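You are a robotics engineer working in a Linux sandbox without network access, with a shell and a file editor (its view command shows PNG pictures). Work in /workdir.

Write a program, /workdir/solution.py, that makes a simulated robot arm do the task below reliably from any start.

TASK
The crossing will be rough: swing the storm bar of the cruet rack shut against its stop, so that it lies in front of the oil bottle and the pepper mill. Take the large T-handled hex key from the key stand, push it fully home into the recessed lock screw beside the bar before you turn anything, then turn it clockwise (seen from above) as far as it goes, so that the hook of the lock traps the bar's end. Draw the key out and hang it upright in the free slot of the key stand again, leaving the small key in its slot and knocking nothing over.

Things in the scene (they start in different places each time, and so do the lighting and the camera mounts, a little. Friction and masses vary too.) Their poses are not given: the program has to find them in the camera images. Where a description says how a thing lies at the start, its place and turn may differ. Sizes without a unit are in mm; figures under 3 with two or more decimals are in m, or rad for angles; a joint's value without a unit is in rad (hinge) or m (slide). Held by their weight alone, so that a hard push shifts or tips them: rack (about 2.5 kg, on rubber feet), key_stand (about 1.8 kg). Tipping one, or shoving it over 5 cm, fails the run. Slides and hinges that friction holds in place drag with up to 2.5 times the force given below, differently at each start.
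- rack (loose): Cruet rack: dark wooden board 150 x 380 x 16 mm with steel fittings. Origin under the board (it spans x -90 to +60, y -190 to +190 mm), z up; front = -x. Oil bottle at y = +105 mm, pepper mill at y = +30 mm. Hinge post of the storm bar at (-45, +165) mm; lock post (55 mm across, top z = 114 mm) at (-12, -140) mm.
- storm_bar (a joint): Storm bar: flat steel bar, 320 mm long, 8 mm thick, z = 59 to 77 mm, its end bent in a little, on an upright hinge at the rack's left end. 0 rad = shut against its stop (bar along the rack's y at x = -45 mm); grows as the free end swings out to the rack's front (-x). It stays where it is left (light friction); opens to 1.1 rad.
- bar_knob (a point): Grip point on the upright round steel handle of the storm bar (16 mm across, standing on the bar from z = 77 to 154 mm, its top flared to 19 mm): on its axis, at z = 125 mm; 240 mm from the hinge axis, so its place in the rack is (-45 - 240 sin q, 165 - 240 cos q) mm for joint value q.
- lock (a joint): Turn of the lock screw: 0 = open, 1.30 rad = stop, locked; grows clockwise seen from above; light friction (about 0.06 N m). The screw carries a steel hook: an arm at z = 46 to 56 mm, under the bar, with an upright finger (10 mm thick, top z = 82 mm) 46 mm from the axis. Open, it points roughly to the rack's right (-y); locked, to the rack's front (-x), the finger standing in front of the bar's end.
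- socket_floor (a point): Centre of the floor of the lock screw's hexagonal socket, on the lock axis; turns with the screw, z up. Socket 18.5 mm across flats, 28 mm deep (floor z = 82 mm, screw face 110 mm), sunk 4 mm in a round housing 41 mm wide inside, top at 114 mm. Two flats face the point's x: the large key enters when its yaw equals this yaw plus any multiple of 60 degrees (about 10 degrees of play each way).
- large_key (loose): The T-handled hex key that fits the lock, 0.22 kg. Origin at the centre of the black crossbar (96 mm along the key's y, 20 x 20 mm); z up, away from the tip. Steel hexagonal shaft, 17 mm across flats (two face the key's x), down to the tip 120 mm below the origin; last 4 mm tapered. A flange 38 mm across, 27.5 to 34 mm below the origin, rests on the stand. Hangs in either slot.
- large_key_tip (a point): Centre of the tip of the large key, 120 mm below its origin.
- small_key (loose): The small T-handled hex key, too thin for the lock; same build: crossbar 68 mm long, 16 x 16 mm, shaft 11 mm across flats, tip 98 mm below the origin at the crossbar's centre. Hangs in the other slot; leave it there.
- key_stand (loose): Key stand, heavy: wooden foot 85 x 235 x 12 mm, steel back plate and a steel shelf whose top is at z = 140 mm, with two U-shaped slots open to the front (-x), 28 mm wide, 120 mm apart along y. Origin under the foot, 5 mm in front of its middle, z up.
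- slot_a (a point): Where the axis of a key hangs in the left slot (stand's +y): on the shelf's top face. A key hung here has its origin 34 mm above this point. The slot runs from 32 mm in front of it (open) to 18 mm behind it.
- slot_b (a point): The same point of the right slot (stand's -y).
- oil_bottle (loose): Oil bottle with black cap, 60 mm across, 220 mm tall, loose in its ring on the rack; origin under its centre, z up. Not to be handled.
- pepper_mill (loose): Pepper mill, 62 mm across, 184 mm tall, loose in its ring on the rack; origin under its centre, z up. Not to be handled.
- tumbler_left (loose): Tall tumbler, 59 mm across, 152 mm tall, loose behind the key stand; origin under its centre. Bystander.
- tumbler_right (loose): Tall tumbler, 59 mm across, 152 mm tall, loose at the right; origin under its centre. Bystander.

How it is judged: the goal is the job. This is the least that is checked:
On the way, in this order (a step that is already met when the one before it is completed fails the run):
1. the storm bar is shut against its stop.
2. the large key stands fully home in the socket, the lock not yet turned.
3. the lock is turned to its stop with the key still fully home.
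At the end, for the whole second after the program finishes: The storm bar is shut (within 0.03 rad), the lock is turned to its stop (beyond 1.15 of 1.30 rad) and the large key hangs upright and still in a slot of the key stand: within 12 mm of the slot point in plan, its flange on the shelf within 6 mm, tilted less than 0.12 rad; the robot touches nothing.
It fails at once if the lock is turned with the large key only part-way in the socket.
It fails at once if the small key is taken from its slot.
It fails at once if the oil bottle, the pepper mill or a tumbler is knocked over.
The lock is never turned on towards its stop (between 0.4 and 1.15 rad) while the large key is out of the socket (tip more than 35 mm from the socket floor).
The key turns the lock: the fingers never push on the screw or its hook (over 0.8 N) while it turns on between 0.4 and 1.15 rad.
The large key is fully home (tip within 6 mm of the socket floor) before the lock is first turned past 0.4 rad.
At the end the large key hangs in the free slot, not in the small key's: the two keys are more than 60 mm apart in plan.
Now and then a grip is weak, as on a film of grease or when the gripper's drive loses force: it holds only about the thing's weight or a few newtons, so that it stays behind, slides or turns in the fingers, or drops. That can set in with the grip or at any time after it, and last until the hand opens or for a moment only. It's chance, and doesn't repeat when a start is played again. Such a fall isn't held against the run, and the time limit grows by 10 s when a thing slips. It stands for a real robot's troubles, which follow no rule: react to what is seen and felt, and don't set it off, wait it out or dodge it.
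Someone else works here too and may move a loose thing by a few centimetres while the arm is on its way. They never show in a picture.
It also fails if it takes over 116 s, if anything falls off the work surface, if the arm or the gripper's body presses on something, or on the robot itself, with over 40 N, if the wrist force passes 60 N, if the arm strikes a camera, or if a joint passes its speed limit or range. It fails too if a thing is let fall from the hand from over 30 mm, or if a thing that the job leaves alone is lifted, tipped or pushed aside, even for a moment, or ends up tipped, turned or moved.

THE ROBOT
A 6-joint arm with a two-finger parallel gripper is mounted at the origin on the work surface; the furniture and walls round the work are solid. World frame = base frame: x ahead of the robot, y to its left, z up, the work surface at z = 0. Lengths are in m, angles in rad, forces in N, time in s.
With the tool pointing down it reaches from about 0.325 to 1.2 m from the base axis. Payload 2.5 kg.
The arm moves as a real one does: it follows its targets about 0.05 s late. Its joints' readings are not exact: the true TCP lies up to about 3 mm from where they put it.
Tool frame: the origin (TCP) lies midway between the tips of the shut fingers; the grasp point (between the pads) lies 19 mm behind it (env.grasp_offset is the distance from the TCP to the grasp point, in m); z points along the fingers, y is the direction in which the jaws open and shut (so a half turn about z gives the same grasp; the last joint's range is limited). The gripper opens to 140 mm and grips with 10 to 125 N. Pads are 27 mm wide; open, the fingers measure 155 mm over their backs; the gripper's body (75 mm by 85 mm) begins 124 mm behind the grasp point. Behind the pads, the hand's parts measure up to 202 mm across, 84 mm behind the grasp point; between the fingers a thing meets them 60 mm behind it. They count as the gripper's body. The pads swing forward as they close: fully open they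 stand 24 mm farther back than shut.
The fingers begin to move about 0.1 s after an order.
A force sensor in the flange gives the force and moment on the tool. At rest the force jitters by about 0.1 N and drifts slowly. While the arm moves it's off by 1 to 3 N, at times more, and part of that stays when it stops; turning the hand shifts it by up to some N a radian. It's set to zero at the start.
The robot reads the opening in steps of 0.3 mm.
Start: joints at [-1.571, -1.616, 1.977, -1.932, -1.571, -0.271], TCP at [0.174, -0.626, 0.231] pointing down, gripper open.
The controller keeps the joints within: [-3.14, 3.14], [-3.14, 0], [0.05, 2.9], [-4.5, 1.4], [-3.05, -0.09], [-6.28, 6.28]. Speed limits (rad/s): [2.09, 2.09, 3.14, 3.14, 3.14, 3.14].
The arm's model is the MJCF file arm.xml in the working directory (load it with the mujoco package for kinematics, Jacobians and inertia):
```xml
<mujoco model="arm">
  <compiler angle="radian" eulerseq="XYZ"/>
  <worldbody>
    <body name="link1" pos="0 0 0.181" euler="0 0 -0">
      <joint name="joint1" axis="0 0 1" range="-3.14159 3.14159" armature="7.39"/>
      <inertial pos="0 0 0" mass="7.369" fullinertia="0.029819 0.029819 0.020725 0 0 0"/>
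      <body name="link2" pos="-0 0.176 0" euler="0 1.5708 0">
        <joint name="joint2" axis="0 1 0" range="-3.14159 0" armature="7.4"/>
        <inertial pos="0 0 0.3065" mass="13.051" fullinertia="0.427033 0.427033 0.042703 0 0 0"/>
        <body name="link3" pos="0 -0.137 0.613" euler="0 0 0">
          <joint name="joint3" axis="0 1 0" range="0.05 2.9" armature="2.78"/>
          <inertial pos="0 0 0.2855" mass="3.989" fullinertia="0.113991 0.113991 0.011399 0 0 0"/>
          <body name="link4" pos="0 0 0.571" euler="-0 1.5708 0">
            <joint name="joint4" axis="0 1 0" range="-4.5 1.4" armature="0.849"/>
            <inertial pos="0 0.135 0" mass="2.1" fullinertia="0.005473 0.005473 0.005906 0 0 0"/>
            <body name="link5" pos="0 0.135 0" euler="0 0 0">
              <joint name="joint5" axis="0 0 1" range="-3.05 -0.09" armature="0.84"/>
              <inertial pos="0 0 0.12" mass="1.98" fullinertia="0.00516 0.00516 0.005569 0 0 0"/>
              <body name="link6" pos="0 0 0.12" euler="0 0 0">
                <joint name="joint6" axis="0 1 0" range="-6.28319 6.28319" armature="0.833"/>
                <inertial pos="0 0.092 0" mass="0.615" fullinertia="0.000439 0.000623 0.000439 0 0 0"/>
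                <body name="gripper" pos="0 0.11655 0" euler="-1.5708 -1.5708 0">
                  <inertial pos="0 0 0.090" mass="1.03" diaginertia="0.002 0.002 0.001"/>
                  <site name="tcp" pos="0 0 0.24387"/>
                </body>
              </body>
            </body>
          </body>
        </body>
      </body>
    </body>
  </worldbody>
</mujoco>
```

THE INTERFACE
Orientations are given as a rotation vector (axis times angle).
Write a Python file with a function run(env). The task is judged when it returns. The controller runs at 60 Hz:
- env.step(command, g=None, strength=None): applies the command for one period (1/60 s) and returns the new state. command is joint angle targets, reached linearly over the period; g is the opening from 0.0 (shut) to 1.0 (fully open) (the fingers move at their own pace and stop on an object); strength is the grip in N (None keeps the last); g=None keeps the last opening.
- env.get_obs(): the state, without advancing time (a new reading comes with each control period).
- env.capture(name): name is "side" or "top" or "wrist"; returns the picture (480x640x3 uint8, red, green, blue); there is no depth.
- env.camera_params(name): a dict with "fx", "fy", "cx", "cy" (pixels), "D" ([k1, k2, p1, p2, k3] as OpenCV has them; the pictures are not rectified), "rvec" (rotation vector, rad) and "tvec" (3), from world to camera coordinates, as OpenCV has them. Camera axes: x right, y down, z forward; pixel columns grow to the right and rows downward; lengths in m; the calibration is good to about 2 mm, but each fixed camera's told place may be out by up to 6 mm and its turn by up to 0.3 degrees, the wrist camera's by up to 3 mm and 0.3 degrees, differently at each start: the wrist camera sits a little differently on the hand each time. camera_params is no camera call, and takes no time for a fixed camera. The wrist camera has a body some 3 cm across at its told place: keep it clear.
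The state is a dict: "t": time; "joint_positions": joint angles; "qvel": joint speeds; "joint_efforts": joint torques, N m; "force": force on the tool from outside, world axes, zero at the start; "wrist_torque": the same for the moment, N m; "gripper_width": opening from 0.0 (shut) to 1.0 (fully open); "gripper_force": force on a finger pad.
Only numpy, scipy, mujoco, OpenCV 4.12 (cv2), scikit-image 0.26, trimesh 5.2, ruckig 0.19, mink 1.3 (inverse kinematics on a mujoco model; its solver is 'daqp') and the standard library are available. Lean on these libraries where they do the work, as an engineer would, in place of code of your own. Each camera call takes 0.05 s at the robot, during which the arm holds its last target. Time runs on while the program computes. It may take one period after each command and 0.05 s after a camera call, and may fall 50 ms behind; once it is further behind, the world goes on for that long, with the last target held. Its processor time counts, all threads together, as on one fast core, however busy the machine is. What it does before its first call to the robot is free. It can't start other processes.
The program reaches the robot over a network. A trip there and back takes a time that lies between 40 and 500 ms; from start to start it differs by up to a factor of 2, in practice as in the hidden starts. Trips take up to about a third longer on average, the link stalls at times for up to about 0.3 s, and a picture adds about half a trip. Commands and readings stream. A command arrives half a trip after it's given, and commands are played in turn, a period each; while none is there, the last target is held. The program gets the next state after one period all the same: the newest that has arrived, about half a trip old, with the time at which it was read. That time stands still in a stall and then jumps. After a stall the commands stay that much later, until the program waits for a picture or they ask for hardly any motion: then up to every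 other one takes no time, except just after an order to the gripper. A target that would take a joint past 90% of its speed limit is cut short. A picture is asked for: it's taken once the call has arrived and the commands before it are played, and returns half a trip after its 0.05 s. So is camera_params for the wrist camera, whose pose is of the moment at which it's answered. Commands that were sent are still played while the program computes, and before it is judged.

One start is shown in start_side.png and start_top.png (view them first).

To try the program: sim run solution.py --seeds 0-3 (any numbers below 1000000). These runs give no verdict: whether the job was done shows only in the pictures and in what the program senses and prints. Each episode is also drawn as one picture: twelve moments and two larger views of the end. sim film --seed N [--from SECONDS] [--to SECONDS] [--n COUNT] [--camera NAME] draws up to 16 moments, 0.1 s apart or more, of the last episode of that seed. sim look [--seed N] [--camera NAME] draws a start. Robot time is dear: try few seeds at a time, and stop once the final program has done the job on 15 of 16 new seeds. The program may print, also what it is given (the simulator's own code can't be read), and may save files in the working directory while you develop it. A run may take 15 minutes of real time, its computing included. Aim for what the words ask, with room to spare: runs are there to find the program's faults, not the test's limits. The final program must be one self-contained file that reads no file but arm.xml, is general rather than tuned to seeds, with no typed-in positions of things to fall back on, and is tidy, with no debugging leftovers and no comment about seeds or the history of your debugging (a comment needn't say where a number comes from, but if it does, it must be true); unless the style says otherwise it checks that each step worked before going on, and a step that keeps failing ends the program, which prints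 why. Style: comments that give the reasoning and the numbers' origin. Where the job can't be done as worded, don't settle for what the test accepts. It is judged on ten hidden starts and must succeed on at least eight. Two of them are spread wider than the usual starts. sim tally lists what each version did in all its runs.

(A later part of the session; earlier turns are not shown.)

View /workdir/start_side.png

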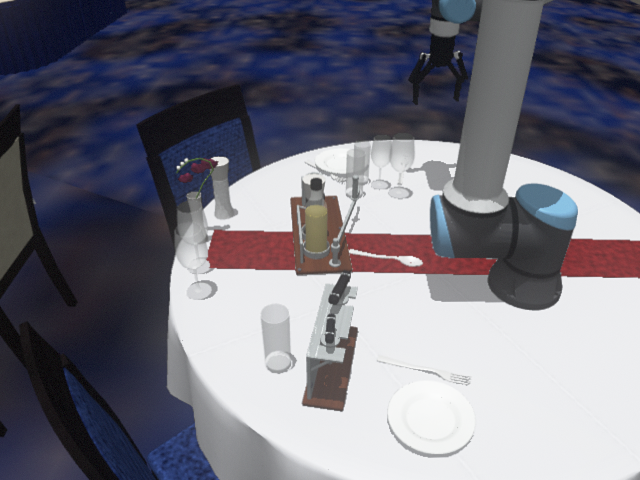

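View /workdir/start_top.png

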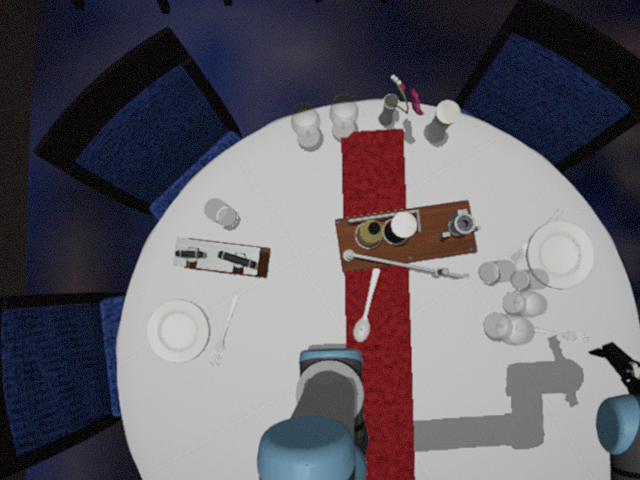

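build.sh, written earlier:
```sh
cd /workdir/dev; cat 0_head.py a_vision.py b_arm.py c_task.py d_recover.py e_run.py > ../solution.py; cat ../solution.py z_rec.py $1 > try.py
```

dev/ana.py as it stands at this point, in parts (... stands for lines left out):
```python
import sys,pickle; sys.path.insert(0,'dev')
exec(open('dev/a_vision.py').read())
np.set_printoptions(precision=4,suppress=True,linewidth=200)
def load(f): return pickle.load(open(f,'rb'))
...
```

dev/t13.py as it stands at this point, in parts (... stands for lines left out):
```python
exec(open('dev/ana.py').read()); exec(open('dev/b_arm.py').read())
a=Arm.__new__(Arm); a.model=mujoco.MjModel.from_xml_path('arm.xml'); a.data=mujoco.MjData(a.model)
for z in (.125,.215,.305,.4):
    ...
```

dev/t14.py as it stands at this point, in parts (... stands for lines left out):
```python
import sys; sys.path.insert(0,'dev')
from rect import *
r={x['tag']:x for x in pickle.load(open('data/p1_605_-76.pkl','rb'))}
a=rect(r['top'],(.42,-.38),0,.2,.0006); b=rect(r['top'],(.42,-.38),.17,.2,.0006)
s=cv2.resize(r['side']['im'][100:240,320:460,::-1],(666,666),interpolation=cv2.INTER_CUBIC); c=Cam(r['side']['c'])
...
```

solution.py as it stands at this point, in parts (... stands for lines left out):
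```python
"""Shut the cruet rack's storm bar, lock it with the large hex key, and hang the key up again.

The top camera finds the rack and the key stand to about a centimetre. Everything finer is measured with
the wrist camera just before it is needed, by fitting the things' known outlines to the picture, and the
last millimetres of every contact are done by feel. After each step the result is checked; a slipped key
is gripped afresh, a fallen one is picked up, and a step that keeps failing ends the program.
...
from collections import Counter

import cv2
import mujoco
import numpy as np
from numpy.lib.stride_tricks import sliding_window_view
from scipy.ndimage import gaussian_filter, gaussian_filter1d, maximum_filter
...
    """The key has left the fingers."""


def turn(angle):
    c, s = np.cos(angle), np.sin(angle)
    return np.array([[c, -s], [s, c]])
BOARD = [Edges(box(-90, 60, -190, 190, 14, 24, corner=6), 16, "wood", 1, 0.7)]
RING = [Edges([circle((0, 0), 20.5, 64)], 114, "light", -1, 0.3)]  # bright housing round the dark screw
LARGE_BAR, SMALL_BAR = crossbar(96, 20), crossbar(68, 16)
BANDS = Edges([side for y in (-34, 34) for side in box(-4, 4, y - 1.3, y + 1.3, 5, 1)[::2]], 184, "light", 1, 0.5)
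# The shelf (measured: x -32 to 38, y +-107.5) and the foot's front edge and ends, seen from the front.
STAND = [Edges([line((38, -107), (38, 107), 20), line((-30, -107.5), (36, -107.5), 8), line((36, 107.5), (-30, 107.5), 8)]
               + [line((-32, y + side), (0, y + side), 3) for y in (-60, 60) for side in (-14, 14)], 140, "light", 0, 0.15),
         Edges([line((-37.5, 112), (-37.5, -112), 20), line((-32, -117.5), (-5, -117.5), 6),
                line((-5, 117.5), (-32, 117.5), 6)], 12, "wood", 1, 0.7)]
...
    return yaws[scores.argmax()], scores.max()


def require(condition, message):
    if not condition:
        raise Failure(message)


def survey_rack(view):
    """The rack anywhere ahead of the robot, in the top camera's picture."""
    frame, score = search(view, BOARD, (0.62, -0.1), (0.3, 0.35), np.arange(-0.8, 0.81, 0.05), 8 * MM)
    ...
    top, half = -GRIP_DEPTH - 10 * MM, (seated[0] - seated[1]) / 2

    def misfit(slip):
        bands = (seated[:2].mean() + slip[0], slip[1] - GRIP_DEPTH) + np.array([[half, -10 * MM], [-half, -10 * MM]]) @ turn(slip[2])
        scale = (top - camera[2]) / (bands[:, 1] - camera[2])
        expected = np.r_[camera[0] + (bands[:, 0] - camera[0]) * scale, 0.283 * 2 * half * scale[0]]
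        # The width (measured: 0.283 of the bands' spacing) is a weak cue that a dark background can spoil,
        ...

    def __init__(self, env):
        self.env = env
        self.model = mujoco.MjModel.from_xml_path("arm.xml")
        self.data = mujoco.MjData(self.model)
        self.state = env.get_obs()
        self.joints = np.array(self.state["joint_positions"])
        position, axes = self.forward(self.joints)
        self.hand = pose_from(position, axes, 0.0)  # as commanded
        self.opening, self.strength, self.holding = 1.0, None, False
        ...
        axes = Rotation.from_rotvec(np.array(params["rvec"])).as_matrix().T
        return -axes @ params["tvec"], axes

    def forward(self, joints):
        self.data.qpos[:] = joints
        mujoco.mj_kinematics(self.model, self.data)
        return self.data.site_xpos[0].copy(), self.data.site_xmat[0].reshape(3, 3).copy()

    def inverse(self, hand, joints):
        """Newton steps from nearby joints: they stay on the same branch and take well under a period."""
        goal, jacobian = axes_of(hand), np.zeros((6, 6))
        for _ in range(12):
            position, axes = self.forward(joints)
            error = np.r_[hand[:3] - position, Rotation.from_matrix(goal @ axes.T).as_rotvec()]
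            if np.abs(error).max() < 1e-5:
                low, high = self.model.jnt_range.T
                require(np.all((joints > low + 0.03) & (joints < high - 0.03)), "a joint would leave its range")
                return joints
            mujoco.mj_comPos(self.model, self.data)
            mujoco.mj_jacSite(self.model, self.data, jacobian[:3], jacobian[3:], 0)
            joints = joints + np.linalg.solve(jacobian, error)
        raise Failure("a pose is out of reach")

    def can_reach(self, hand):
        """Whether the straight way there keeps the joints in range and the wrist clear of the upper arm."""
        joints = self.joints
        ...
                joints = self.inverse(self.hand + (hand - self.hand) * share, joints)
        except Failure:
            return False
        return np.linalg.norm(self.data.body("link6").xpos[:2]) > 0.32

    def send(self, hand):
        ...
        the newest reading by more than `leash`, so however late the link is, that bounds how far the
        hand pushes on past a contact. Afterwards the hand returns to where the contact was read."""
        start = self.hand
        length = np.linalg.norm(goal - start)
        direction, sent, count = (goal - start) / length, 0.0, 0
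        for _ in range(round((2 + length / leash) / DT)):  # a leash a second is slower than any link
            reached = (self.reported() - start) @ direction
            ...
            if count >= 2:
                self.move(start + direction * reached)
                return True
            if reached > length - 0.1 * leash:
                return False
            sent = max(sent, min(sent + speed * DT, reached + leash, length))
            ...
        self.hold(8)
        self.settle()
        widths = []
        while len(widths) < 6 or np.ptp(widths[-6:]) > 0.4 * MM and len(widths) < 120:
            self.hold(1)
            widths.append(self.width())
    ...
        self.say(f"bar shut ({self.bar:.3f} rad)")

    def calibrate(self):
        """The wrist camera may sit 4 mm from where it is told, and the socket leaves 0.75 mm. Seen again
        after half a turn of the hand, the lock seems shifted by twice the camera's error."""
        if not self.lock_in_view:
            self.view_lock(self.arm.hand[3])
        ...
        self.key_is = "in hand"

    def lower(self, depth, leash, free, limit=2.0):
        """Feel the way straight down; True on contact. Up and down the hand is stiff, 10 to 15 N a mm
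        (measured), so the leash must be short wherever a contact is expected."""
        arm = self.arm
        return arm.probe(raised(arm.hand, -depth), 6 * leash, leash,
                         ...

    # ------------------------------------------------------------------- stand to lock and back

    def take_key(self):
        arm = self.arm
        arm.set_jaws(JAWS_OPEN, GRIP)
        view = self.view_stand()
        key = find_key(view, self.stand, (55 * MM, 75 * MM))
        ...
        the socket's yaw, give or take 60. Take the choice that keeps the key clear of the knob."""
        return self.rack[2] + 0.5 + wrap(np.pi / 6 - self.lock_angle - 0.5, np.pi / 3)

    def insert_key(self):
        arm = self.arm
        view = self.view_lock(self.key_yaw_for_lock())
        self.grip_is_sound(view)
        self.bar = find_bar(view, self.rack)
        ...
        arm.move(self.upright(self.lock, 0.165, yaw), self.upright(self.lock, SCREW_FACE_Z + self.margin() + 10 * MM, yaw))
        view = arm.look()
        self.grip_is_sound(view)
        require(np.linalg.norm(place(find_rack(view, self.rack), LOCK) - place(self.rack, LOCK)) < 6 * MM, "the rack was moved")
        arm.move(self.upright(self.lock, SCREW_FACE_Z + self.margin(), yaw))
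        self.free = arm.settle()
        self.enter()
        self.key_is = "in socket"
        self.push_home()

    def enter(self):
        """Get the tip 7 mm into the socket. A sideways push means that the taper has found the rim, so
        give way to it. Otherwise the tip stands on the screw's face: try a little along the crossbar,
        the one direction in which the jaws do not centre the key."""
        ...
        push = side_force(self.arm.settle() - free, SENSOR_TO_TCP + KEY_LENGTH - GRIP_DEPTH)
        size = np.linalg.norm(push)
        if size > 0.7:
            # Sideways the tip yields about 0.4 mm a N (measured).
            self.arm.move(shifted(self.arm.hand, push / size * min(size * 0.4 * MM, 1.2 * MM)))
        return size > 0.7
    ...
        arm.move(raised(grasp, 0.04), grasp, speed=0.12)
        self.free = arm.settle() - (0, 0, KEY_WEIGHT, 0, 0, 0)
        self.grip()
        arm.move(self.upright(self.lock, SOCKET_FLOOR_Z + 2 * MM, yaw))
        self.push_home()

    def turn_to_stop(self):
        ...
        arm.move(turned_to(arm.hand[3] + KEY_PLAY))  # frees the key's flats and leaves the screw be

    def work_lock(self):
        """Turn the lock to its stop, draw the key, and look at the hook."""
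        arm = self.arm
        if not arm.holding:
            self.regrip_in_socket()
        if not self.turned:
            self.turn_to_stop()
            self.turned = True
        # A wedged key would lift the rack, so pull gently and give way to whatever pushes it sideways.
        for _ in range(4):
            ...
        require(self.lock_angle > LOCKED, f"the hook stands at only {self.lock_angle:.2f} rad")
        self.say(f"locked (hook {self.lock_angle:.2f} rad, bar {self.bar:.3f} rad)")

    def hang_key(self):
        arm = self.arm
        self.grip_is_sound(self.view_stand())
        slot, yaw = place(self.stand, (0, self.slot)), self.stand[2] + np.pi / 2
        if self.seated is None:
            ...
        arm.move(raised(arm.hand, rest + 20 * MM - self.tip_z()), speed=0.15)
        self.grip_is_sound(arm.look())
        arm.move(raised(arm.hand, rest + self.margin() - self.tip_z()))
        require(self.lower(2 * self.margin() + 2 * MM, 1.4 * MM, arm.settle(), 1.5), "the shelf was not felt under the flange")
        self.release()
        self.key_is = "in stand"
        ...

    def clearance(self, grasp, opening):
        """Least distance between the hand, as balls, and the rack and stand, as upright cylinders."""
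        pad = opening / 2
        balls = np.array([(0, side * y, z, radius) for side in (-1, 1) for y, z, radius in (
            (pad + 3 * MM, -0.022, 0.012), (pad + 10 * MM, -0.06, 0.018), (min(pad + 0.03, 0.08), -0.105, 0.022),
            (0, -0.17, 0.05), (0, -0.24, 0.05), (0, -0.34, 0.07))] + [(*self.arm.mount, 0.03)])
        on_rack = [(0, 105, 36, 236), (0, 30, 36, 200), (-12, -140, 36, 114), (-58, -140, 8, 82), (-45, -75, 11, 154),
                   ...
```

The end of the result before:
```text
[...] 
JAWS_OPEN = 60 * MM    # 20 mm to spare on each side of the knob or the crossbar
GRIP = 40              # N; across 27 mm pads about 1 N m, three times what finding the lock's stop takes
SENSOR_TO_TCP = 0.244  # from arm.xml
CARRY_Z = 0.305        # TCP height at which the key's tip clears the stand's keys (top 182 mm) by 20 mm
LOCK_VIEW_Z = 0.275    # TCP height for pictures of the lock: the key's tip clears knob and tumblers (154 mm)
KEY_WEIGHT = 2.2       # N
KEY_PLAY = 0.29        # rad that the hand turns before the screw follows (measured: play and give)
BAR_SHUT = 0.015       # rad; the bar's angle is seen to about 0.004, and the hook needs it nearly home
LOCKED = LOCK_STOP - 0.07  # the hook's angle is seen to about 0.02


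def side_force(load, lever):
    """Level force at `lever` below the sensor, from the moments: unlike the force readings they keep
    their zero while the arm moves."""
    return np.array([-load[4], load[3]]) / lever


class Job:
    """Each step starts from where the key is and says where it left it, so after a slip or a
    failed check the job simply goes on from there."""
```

```bash
cd /workdir; python - <<'E'
def edit(f,*pairs):
    s=open(f).read()
    for a,b in pairs:
        assert a in s,(f,a); s=s.replace(a,b)
    open(f,'w').write(s)
edit('dev/0_head.py',("to about a centimetre. Everything finer is measured with\nthe wrist","to a centimetre or two. Everything finer is measured with\nthe wrist"))
edit('dev/a_vision.py',
("import mujoco\n","import mink\nimport mujoco\n"),
('''def require(condition, message):
    if not condition:
        raise Failure(message)


''',''),
('''def turn(angle):''','''def require(condition, message):
    if not condition:
        raise Failure(message)


def turn(angle):'''),
("BANDS = Edges(","# The two steel bands round the large crossbar (measured: 34 mm from its middle, some 2.5 mm wide).\nBANDS = Edges("),
('''STAND = [Edges([line((38, -107), (38, 107), 20), line((-30, -107.5), (36, -107.5), 8), line((36, 107.5), (-30, 107.5), 8)]
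               + [line((-32, y + side), (0, y + side), 3) for y in (-60, 60) for side in (-14, 14)], 140, "light", 0, 0.15),''',
'''STAND = [Edges([line((38, -107), (38, 107), 20), *(line((-30, y), (36, y), 8) for y in (-107.5, 107.5)),
                *(line((-32, y), (0, y), 3) for y in (-74, -46, 46, 74))], 140, "light", 0, 0.15),'''),
('''        bands = (seated[:2].mean() + slip[0], slip[1] - GRIP_DEPTH) + np.array([[half, -10 * MM], [-half, -10 * MM]]) @ turn(slip[2])
''','''        origin = (seated[:2].mean() + slip[0], slip[1] - GRIP_DEPTH)
        bands = origin + np.array([[half, -10 * MM], [-half, -10 * MM]]) @ turn(slip[2])
'''))
s=open('dev/b_arm.py').read()
a=s.index("    def forward(self"); b=s.index("    def can_reach")
s=s[:a]+'''    def forward(self, joints):
        self.body.update(np.array(joints))
        tcp = self.body.get_transform_frame_to_world("tcp", "site")
        return tcp.translation(), tcp.rotation().as_matrix()

    def inverse(self, hand, joints):
        """Joints for a hand pose, starting from nearby ones so as to stay on the same branch."""
        self.reach.set_target(mink.SE3.from_rotation_and_translation(mink.SO3.from_matrix(axes_of(hand)), hand[:3]))
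        self.body.update(np.array(joints))
        for _ in range(20):
            if np.abs(self.reach.compute_error(self.body)).max() < 1e-5:
                return self.body.q
            self.body.integrate_inplace(mink.solve_ik(self.body, [self.reach], DT, "daqp", limits=self.limits), DT)
        raise Failure("a pose is out of reach")

'''+s[b:]
open('dev/b_arm.py','w').write(s)
edit('dev/b_arm.py',
('''        self.model = mujoco.MjModel.from_xml_path("arm.xml")
        self.data = mujoco.MjData(self.model)
''','''        model = mujoco.MjModel.from_xml_path("arm.xml")
        self.body = mink.Configuration(model)
        self.reach = mink.FrameTask("tcp", "site", position_cost=1.0, orientation_cost=1.0)
        self.limits = [mink.ConfigurationLimit(model, min_distance_from_limits=0.03)]
'''),
('self.data.body("link6")','self.body.data.body("link6")'),
("        length = np.linalg.norm(goal - start)\n","        length = max(np.linalg.norm(goal - start), 1e-9)\n"),
("length - 0.1 * leash","length - 0.2 * leash"),
("while len(widths) < 6 or np.ptp(widths[-6:]) > 0.4 * MM and len(widths) < 120:","while len(widths) < 6 or (np.ptp(widths[-6:]) > 0.4 * MM and len(widths) < 120):"))
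edit('dev/c_task.py',
('''        self.key_is = "in socket"
        self.push_home()
''','''        self.key_is, self.turned = "in socket", False
'''),
('''SOCKET_FLOOR_Z + 2 * MM, yaw))
        self.push_home()
''','''SOCKET_FLOOR_Z + 2 * MM, yaw))
'''),
('''        if not self.turned:
            self.turn_to_stop()''','''        if not self.turned:
            self.push_home()
            self.turn_to_stop()'''),
('"""Turn the lock to its stop, draw the key, and look at the hook."""','"""Push the key home, turn the lock to its stop, draw the key, and look at the hook."""'),
("Get the tip 7 mm into the socket.","Get the tip past its taper into the socket."),
("        \"\"\"Get the tip past its taper into the socket. A sideways push means that the taper has found the rim, so\n        give way to it. Otherwise the tip stands on the screw's face: try a little along the crossbar,\n","        \"\"\"Get the tip into the socket, past its taper. A sideways push means that the taper has found the rim,\n        so give way to it. Otherwise the tip stands on the screw's face: try a little along the crossbar,\n"),
("# Sideways the tip yields about 0.4 mm a N (measured).","# Sideways the hand yields roughly 0.4 mm a N."),
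("10 to 15 N a mm\n        (measured), so","some 10 N a mm,\n        so"),
("may sit 4 mm from where it is told, and the socket leaves 0.75 mm. Seen again\n        after half a turn of the hand,","may sit a few mm from where it is told, and the socket leaves 0.75 mm a side.\n        Seen again after half a turn of the hand,"),
('''        require(self.lower(2 * self.margin() + 2 * MM, 1.4 * MM, arm.settle(), 1.5), "the shelf was not felt under the flange")''','''        landed = self.lower(2 * self.margin() + 2 * MM, 1.2 * MM, arm.settle(), 1.5)  # 1.5 N: most of the key's weight
        require(landed, "the shelf was not felt under the flange")'''),
('''        require(np.linalg.norm(place(find_rack(view, self.rack), LOCK) - place(self.rack, LOCK)) < 6 * MM, "the rack was moved")''','''        shift = place(find_rack(view, self.rack), LOCK) - place(self.rack, LOCK)
        require(np.linalg.norm(shift) < 6 * MM, "the rack was moved")'''),
('''    def hang_key(self):
''','''    def hang_key(self):
        """Lower the key through the slot it came from until the flange lands, and let go."""
'''),
('''    def take_key(self):
''','''    def take_key(self):
        """Grip the large key across its crossbar and lift it straight out of its slot."""
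'''),
('''    def insert_key(self):
''','''    def insert_key(self):
        """Carry the key to the lock and start it in the socket, provided that the bar is still shut."""
'''))
edit('dev/d_recover.py',('''        pad = opening / 2
''','''        pad = opening / 2
        # Rough sizes: (x, y, z, radius) in the tool's frame, and (x, y, radius, top) in mm.
'''))
E
sh dev/build.sh; awk 'length>125' solution.py; sed -n 695,960p solution.py
cat > dev/t15.py <<'E'
import sys,pickle,time,subprocess,re; sys.path.insert(0,'.')
from solution import *
import solution
c=[x for x in pickle.load(open('data/p1_605_-76.pkl','rb')) if x['tag']=='top'][0]['c']
class E:
    def get_obs(s): return dict(joint_positions=np.array([-1.571,-1.616,1.977,-1.932,-1.571,-0.271]))
    def camera_params(s,n): return c
a=Arm(E()); t=time.process_time(); q=a.joints
for i in range(200): q=a.inverse(a.hand+np.array([.002,.003,.0005,.01,0])*i,q)
print('ik ms',(time.process_time()-t)*5,a.can_reach(pose((.5,0),.03,1.,.7)),a.can_reach(pose((.4,0),.03,0.,-.7)))
r={x['tag']:x for x in pickle.load(open('data/p1_605_-76.pkl','rb'))}; h=cv2.cvtColor(r['rack']['im'].astype('f'),cv2.COLOR_RGB2HSV)[...,0]
print('hues',np.percentile(h[70:190,360:390],[5,50,95]),np.median(wrap(h[330:450,310:370],360)),np.median(h[100:140,185:210]))
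out=[];ims=[]
for s in range(100,160):
    f=re.search(r'/\S+png',subprocess.run(['sim','look','--seed',str(s),'--camera','top'],capture_output=True,text=True).stdout)[0]; im=cv2.imread(f)
    v=View(im[...,::-1],c,*Arm.camera_pose(c))
    try:
        rack=survey_rack(v); q=find_bar(v,rack); st,slot=survey_stand(v); out.append(np.r_[rack,q,st])
        b=np.r_[place(rack,HINGE),rack[2]-q]
        for xy,z,col in((place(rack,LOCK),.114,(0,255,0)),(place(b,(0,-.24)),.154,(0,255,0)),(place(st,(0,slot)),.18,(0,0,255)),(place(st,(0,-slot)),.18,(255,128,0))):
            u,w=v.pixels(np.r_[xy,z]); cv2.circle(im,(int(u),int(w)),3,col,-1)
    except Failure as e: print(s,e)
    ims.append(im[140:310,130:490])
out=np.array(out); print(len(out),out.min(0).round(2),out.max(0).round(2))
cv2.imwrite('m.png',np.vstack([np.hstack(ims[i:i+6]) for i in range(0,60,6)]))
E
OMP_NUM_THREADS=1 python dev/t15.py
```

View /workdir/m.png

```text


class Job:
    """Each step starts from where the key is and says where it left it, so after a slip or a
    failed check the job simply goes on from there."""

    def __init__(self, env):
        self.arm = Arm(env)
        top = self.arm.look_fixed("top")
        self.rack = survey_rack(top)
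        self.bar = find_bar(top, self.rack)
        self.stand, self.slot = survey_stand(top)
        self.lock, self.lock_angle = place(self.rack, LOCK), 0.0
        self.key_is = "in stand"  # or "in hand", "in socket", "lost"
        self.bar_pushed = self.lock_in_view = self.calibrated = self.turned = self.done = False
        self.seated = None        # how the key looked in the fingers when it was gripped
        self.slip = np.zeros(3)   # how it has moved in them since (see slip_of)
        self.misses = 0           # tries at the socket with the present grip
        self.stop_yaw = None      # hand yaw at which the lock's stop is due
        self.free = None          # the sensor's reading with the key held clear of the socket
        self.lost_at = None       # where the hand was when the key left it

    def say(self, text):
        print(f"{self.arm.state['t']:5.1f} s  {text}")

    def next_step(self):
        locked = self.lock_angle > LOCKED
        bar_open = not locked and (self.bar > BAR_SHUT or not self.bar_pushed)
        if self.key_is == "lost":
            return self.recover_key
        if self.key_is == "in socket":
            return self.work_lock
        if self.key_is == "in hand":
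            # A key that keeps missing the socket sits badly in the hand; the stand sets it straight.
            return self.hang_key if locked or bar_open or self.misses > 1 else self.insert_key
        if locked:
            return self.check_key
        if bar_open:
            return self.shut_bar
        return self.take_key if self.calibrated else self.calibrate

    def do(self):
        failures = Counter()
        while not self.done:
            step = self.next_step()
            try:
                step()
            except Failure as failure:
                self.say(f"{step.__name__}: {failure}")
                failures[step.__name__] += 1
                if isinstance(failure, Dropped):
                    self.key_is, self.lost_at = "lost", self.arm.reported()[:2]
                require(failures[step.__name__] < 4, f"{step.__name__} failed four times, last because {failure}")

    # ------------------------------------------------------------------- getting about

    def travel(self, goal):
        """To a pose above the work, straight up first. A held key hangs lower than the bottles' tops, so it
        goes round their front, and far enough out that it would fall on open cloth."""
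        here, legs = self.arm.hand, []
        far = np.linalg.norm(goal[:2] - here[:2]) > 0.15
        height = max(goal[2], CARRY_Z) if far else min(goal[2], CARRY_Z)
        if here[2] < height - 5 * MM:
            legs.append(raised(here, height - here[2]))
        start, end = ((turn(-self.rack[2]) @ (hand[:2] - self.rack[:2]))[1] for hand in (here, goal))
        if far and self.arm.holding:
            for y in sorted((0.13, -0.06), reverse=bool(start > end)):
                if min(start, end) < y < max(start, end):
                    corner = within_reach(place(self.rack, (-0.19, y)))
                    legs.append(np.r_[corner, height, (here + (goal - here) * (y - start) / (end - start))[3:]])
        if goal[2] < height - 40 * MM:
            legs.append(raised(goal, height - goal[2]))
        self.arm.move(*legs, goal)

    def view_lock(self, yaw):
        """Measure the rack and the lock from straight above the lock, following it if it was moved."""
        self.lock_in_view = False
        for _ in range(3):
            self.travel(self.arm.camera_over(self.lock, LOCK_VIEW_Z + max(self.slip[1], 0), yaw))
            view, before = self.arm.look(), self.lock
            self.rack = find_rack(view, self.rack)
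            self.lock = place(self.rack, LOCK)
            if np.linalg.norm(self.lock - before) < 15 * MM:
                self.lock, self.lock_angle = find_lock(view, self.rack)
                self.lock_in_view = True
                return view
        raise Failure("the rack does not stay where it is seen")

    def view_stand(self):
        """Measure the stand from in front of it, where its foot shows under the shelf."""
        for _ in range(3):
            over = place(self.stand, (-0.12, 0.045))
            self.travel(self.arm.camera_over(over, CARRY_Z + max(self.slip[1], 0), self.stand[2] + np.pi / 2))
            view, before = self.arm.look(), self.stand
            self.stand = find_stand(view, before)
            if np.linalg.norm((self.stand - before)[:2]) < 20 * MM:
                return view
        raise Failure("the key stand does not stay where it is seen")

    # ------------------------------------------------------------------- the storm bar

    def pad_at_knob(self, angle, z, gap=0.0):
        """The open hand astride the knob, its front pad `gap` short of the knob's 19 mm top."""
        bar = np.r_[place(self.rack, HINGE), self.rack[2] - angle]
        return pose(place(bar, (JAWS_OPEN / 2 - 9.5 * MM - gap, -KNOB_RADIUS)), z, bar[2] - np.pi / 2)

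    def shut_bar(self):
        """Push the knob round with one pad. Not gripping it leaves nothing that could drag the rack."""
        arm, push_z, gap = self.arm, 0.125, 18 * MM
        arm.set_jaws(JAWS_OPEN, 10)
        for _ in range(4):
            hover = self.pad_at_knob(self.bar, 0.215, gap)  # just above the pepper mill's top
            self.travel(hover)
            view = arm.look()
            self.rack = find_rack(view, self.rack)
            self.bar = find_bar(view, self.rack)
            if np.linalg.norm((self.pad_at_knob(self.bar, 0.215, gap) - hover)[:2]) < 15 * MM:
                break
        else:
            raise Failure("the knob does not stay where it is seen")
        free = arm.mean_load()
        arm.move(self.pad_at_knob(self.bar, 0.175, gap), self.pad_at_knob(self.bar, push_z, gap))

        def resistance():
            """The bar drags with about 1 N; pushed at this height the rack would rock at about 10 N."""
            return np.linalg.norm(side_force(arm.load() - free, SENSOR_TO_TCP - 25 * MM))

        # Briskly to 5 mm short of the stop (the knob is seen to about 3 mm), then by feel.
        first, last, blocked = self.bar + gap / KNOB_RADIUS, 0.02, 0
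        for share in np.linspace(0, 1, round((1 + 2 * first) / DT)):
            arm.send(self.pad_at_knob(first + (last - first) * smooth(share), push_z))
            blocked = blocked + 1 if resistance() > 6 else 0
            if blocked > 6:
                arm.move(arm.reported())
                felt = True
                break
        else:
            felt = arm.probe(self.pad_at_knob(-0.04, push_z), 10 * MM, 2 * MM, lambda: resistance() > 3)
        clear = shifted(arm.hand, -12 * MM * turn(arm.hand[3])[:, 1])
        arm.move(clear, raised(clear, 0.06))
        self.lock = place(self.rack, LOCK)
        self.bar = find_bar(self.view_lock(self.rack[2] - np.pi / 2), self.rack)
        require(felt, "the bar's stop was not felt")
        require(self.bar < BAR_SHUT, f"the bar is still {self.bar:.3f} rad open")
        self.bar_pushed = True
        self.say(f"bar shut ({self.bar:.3f} rad)")

    def calibrate(self):
        """The wrist camera may sit a few mm from where it is told, and the socket leaves 0.75 mm a side.
        Seen again after half a turn of the hand, the lock seems shifted by twice the camera's error."""
        if not self.lock_in_view:
            self.view_lock(self.arm.hand[3])
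        first, yaw = self.lock, self.arm.hand[3]
        self.view_lock(yaw + np.pi if yaw < self.rack[2] else yaw - np.pi)
        error = (self.lock - first) / 2
        require(np.linalg.norm(error) < 7 * MM, "the rack moved between the two pictures")
        self.arm.mount = self.arm.mount - axes_of(self.arm.hand).T @ np.r_[error, 0]
        self.lock = self.lock - error
        self.calibrated = True

    # ------------------------------------------------------------------- holding the key

    def upright(self, xy, tip_z, yaw):
        """The hand pose that holds the key plumb with its tip at xy and tip_z, however it has slipped."""
        hand = pose(xy, tip_z + KEY_LENGTH, yaw, self.slip[2])
        hand[:3] -= axes_of(hand) @ (self.slip[0], 0, self.slip[1] - GRIP_DEPTH)
        return hand

    def tip_z(self):
        return self.arm.hand[2] - self.upright((0, 0), 0.0, 0.0)[2]

    def margin(self):
        """How far the tip's height may be out: the hanging key sets it to about 1 mm, a slip to several."""
        return 7 * MM if self.slip.any() else 2.5 * MM

    def grip(self):
        """Close on the crossbar of the resting key, and note how a well-seated key looks."""
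        arm = self.arm
        arm.set_jaws(0.0, GRIP)
        arm.wait_for_jaws()
        try:
            # The pads give a little: the 20 mm crossbar reads 18.5 mm, so the small one would read under 16.
            require(17 * MM < arm.width() < 22 * MM, f"the jaws closed to {arm.width() / MM:.0f} mm")
            self.seated = sight_held_key(arm.look(), arm.hand[:3], axes_of(arm.hand))
            require(np.abs(self.seated[:2] - (34 * MM, -34 * MM)).max() < 3 * MM, "the key is not gripped at its middle")
        except Failure:
            self.release()
            raise
        arm.holding = True

    def release(self):
        self.arm.set_jaws(max(JAWS_OPEN, self.arm.width() + 18 * MM), GRIP)
        self.arm.wait_for_jaws()
        self.slip = np.zeros(3)

    def grip_is_sound(self, view):
        """Update where the key sits in the fingers; say whether it is still as it was gripped."""
        arm = self.arm
        if self.seated is None:  # picked up after a fall: held any old way, and out of the camera's sight
            return False
        try:
            self.slip = slip_of(sight_held_key(view, arm.hand[:3], axes_of(arm.hand)), self.seated, arm.mount)
        except Failure:
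            arm.settle()  # if the key is falling out just now, the jaws' closing tells it
            raise
        sound = np.all(np.abs(self.slip) < (2 * MM, 2 * MM, 0.025)) and arm.state["gripper_force"] > GRIP / 2
        if not sound:
            self.say(f"weak grip: key {self.slip[1] / MM:.1f} mm down, leaning {self.slip[2]:.2f} rad, "
                     f"pads at {arm.state['gripper_force']:.0f} N")
        return sound

    def check_lift(self):
        """With the key 12 mm up, where it would only drop back into its seat, see whether it came along."""
        if not self.grip_is_sound(self.arm.look()):
            self.release()
            raise Failure("the key did not come along")
        self.key_is = "in hand"

    def lower(self, depth, leash, free, limit=2.0):
        """Feel the way straight down; True on contact. Up and down the hand is stiff, some 10 N a mm,
        so the leash must be short wherever a contact is expected."""
        arm = self.arm
        return arm.probe(raised(arm.hand, -depth), 6 * leash, leash,
                         lambda: np.linalg.norm((arm.load() - free)[:3]) > limit)

    # ------------------------------------------------------------------- stand to lock and back

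    def take_key(self):
        """Grip the large key across its crossbar and lift it straight out of its slot."""
        arm = self.arm
        arm.set_jaws(JAWS_OPEN, GRIP)
        view = self.view_stand()
        key = find_key(view, self.stand, (55 * MM, 75 * MM))
        self.slot = np.copysign(SLOT_Y, (turn(-self.stand[2]) @ (key - self.stand)[:2])[1])
        # From as far above the key as the lock was seen, which is the range the calibration holds for.
        yaw = key[2] + np.pi / 2
        self.travel(arm.camera_over(key[:2], LOCK_VIEW_Z + 0.06, yaw))
        key = find_key(arm.look(), key, 40 * MM)
        grasp = self.upright(key[:2], HUNG_Z - KEY_LENGTH, key[2] + np.pi / 2)
        arm.move(raised(grasp, 0.05))
        require(np.linalg.norm((find_key(arm.look(), key, 40 * MM) - key)[:2]) < 4 * MM, "the key was moved")
        arm.move(grasp, speed=0.12)
        self.grip()
        arm.move(raised(grasp, 12 * MM), speed=0.05)
        self.check_lift()
        self.misses = 0
        arm.move(self.upright(key[:2], SHELF_Z + 10 * MM, grasp[3]), speed=0.2)
        self.say("key taken")

    def key_yaw_for_lock(self):
        """The jaws close along the key's x, so its flats meet the socket's with the hand 30 degrees off
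        the socket's yaw, give or take 60. Take the choice that keeps the key clear of the knob."""
        return self.rack[2] + 0.5 + wrap(np.pi / 6 - self.lock_angle - 0.5, np.pi / 3)

    def insert_key(self):
        """Carry the key to the lock and start it in the socket, provided that the bar is still shut."""
        arm = self.arm
        view = self.view_lock(self.key_yaw_for_lock())
        self.grip_is_sound(view)
        self.bar = find_bar(view, self.rack)
        if self.bar > BAR_SHUT or self.lock_angle > LOCKED:
            return
        yaw = self.key_yaw_for_lock()
        self.stop_yaw = yaw - (LOCK_STOP - self.lock_angle) - KEY_PLAY
        self.misses += 1
        # A last look from just above the housing, for a rack that was moved or a key that slid on the way.
ik ms 0.1403109100000005 True False
hues [17.45454597 21.5625     25.42372894] -1.1538086 48.196724
60 [ 0.5  -0.21 -0.22  0.2   0.42  0.18 -0.32] [ 0.69 -0.    0.19  0.53  0.58  0.41  0.28]
```

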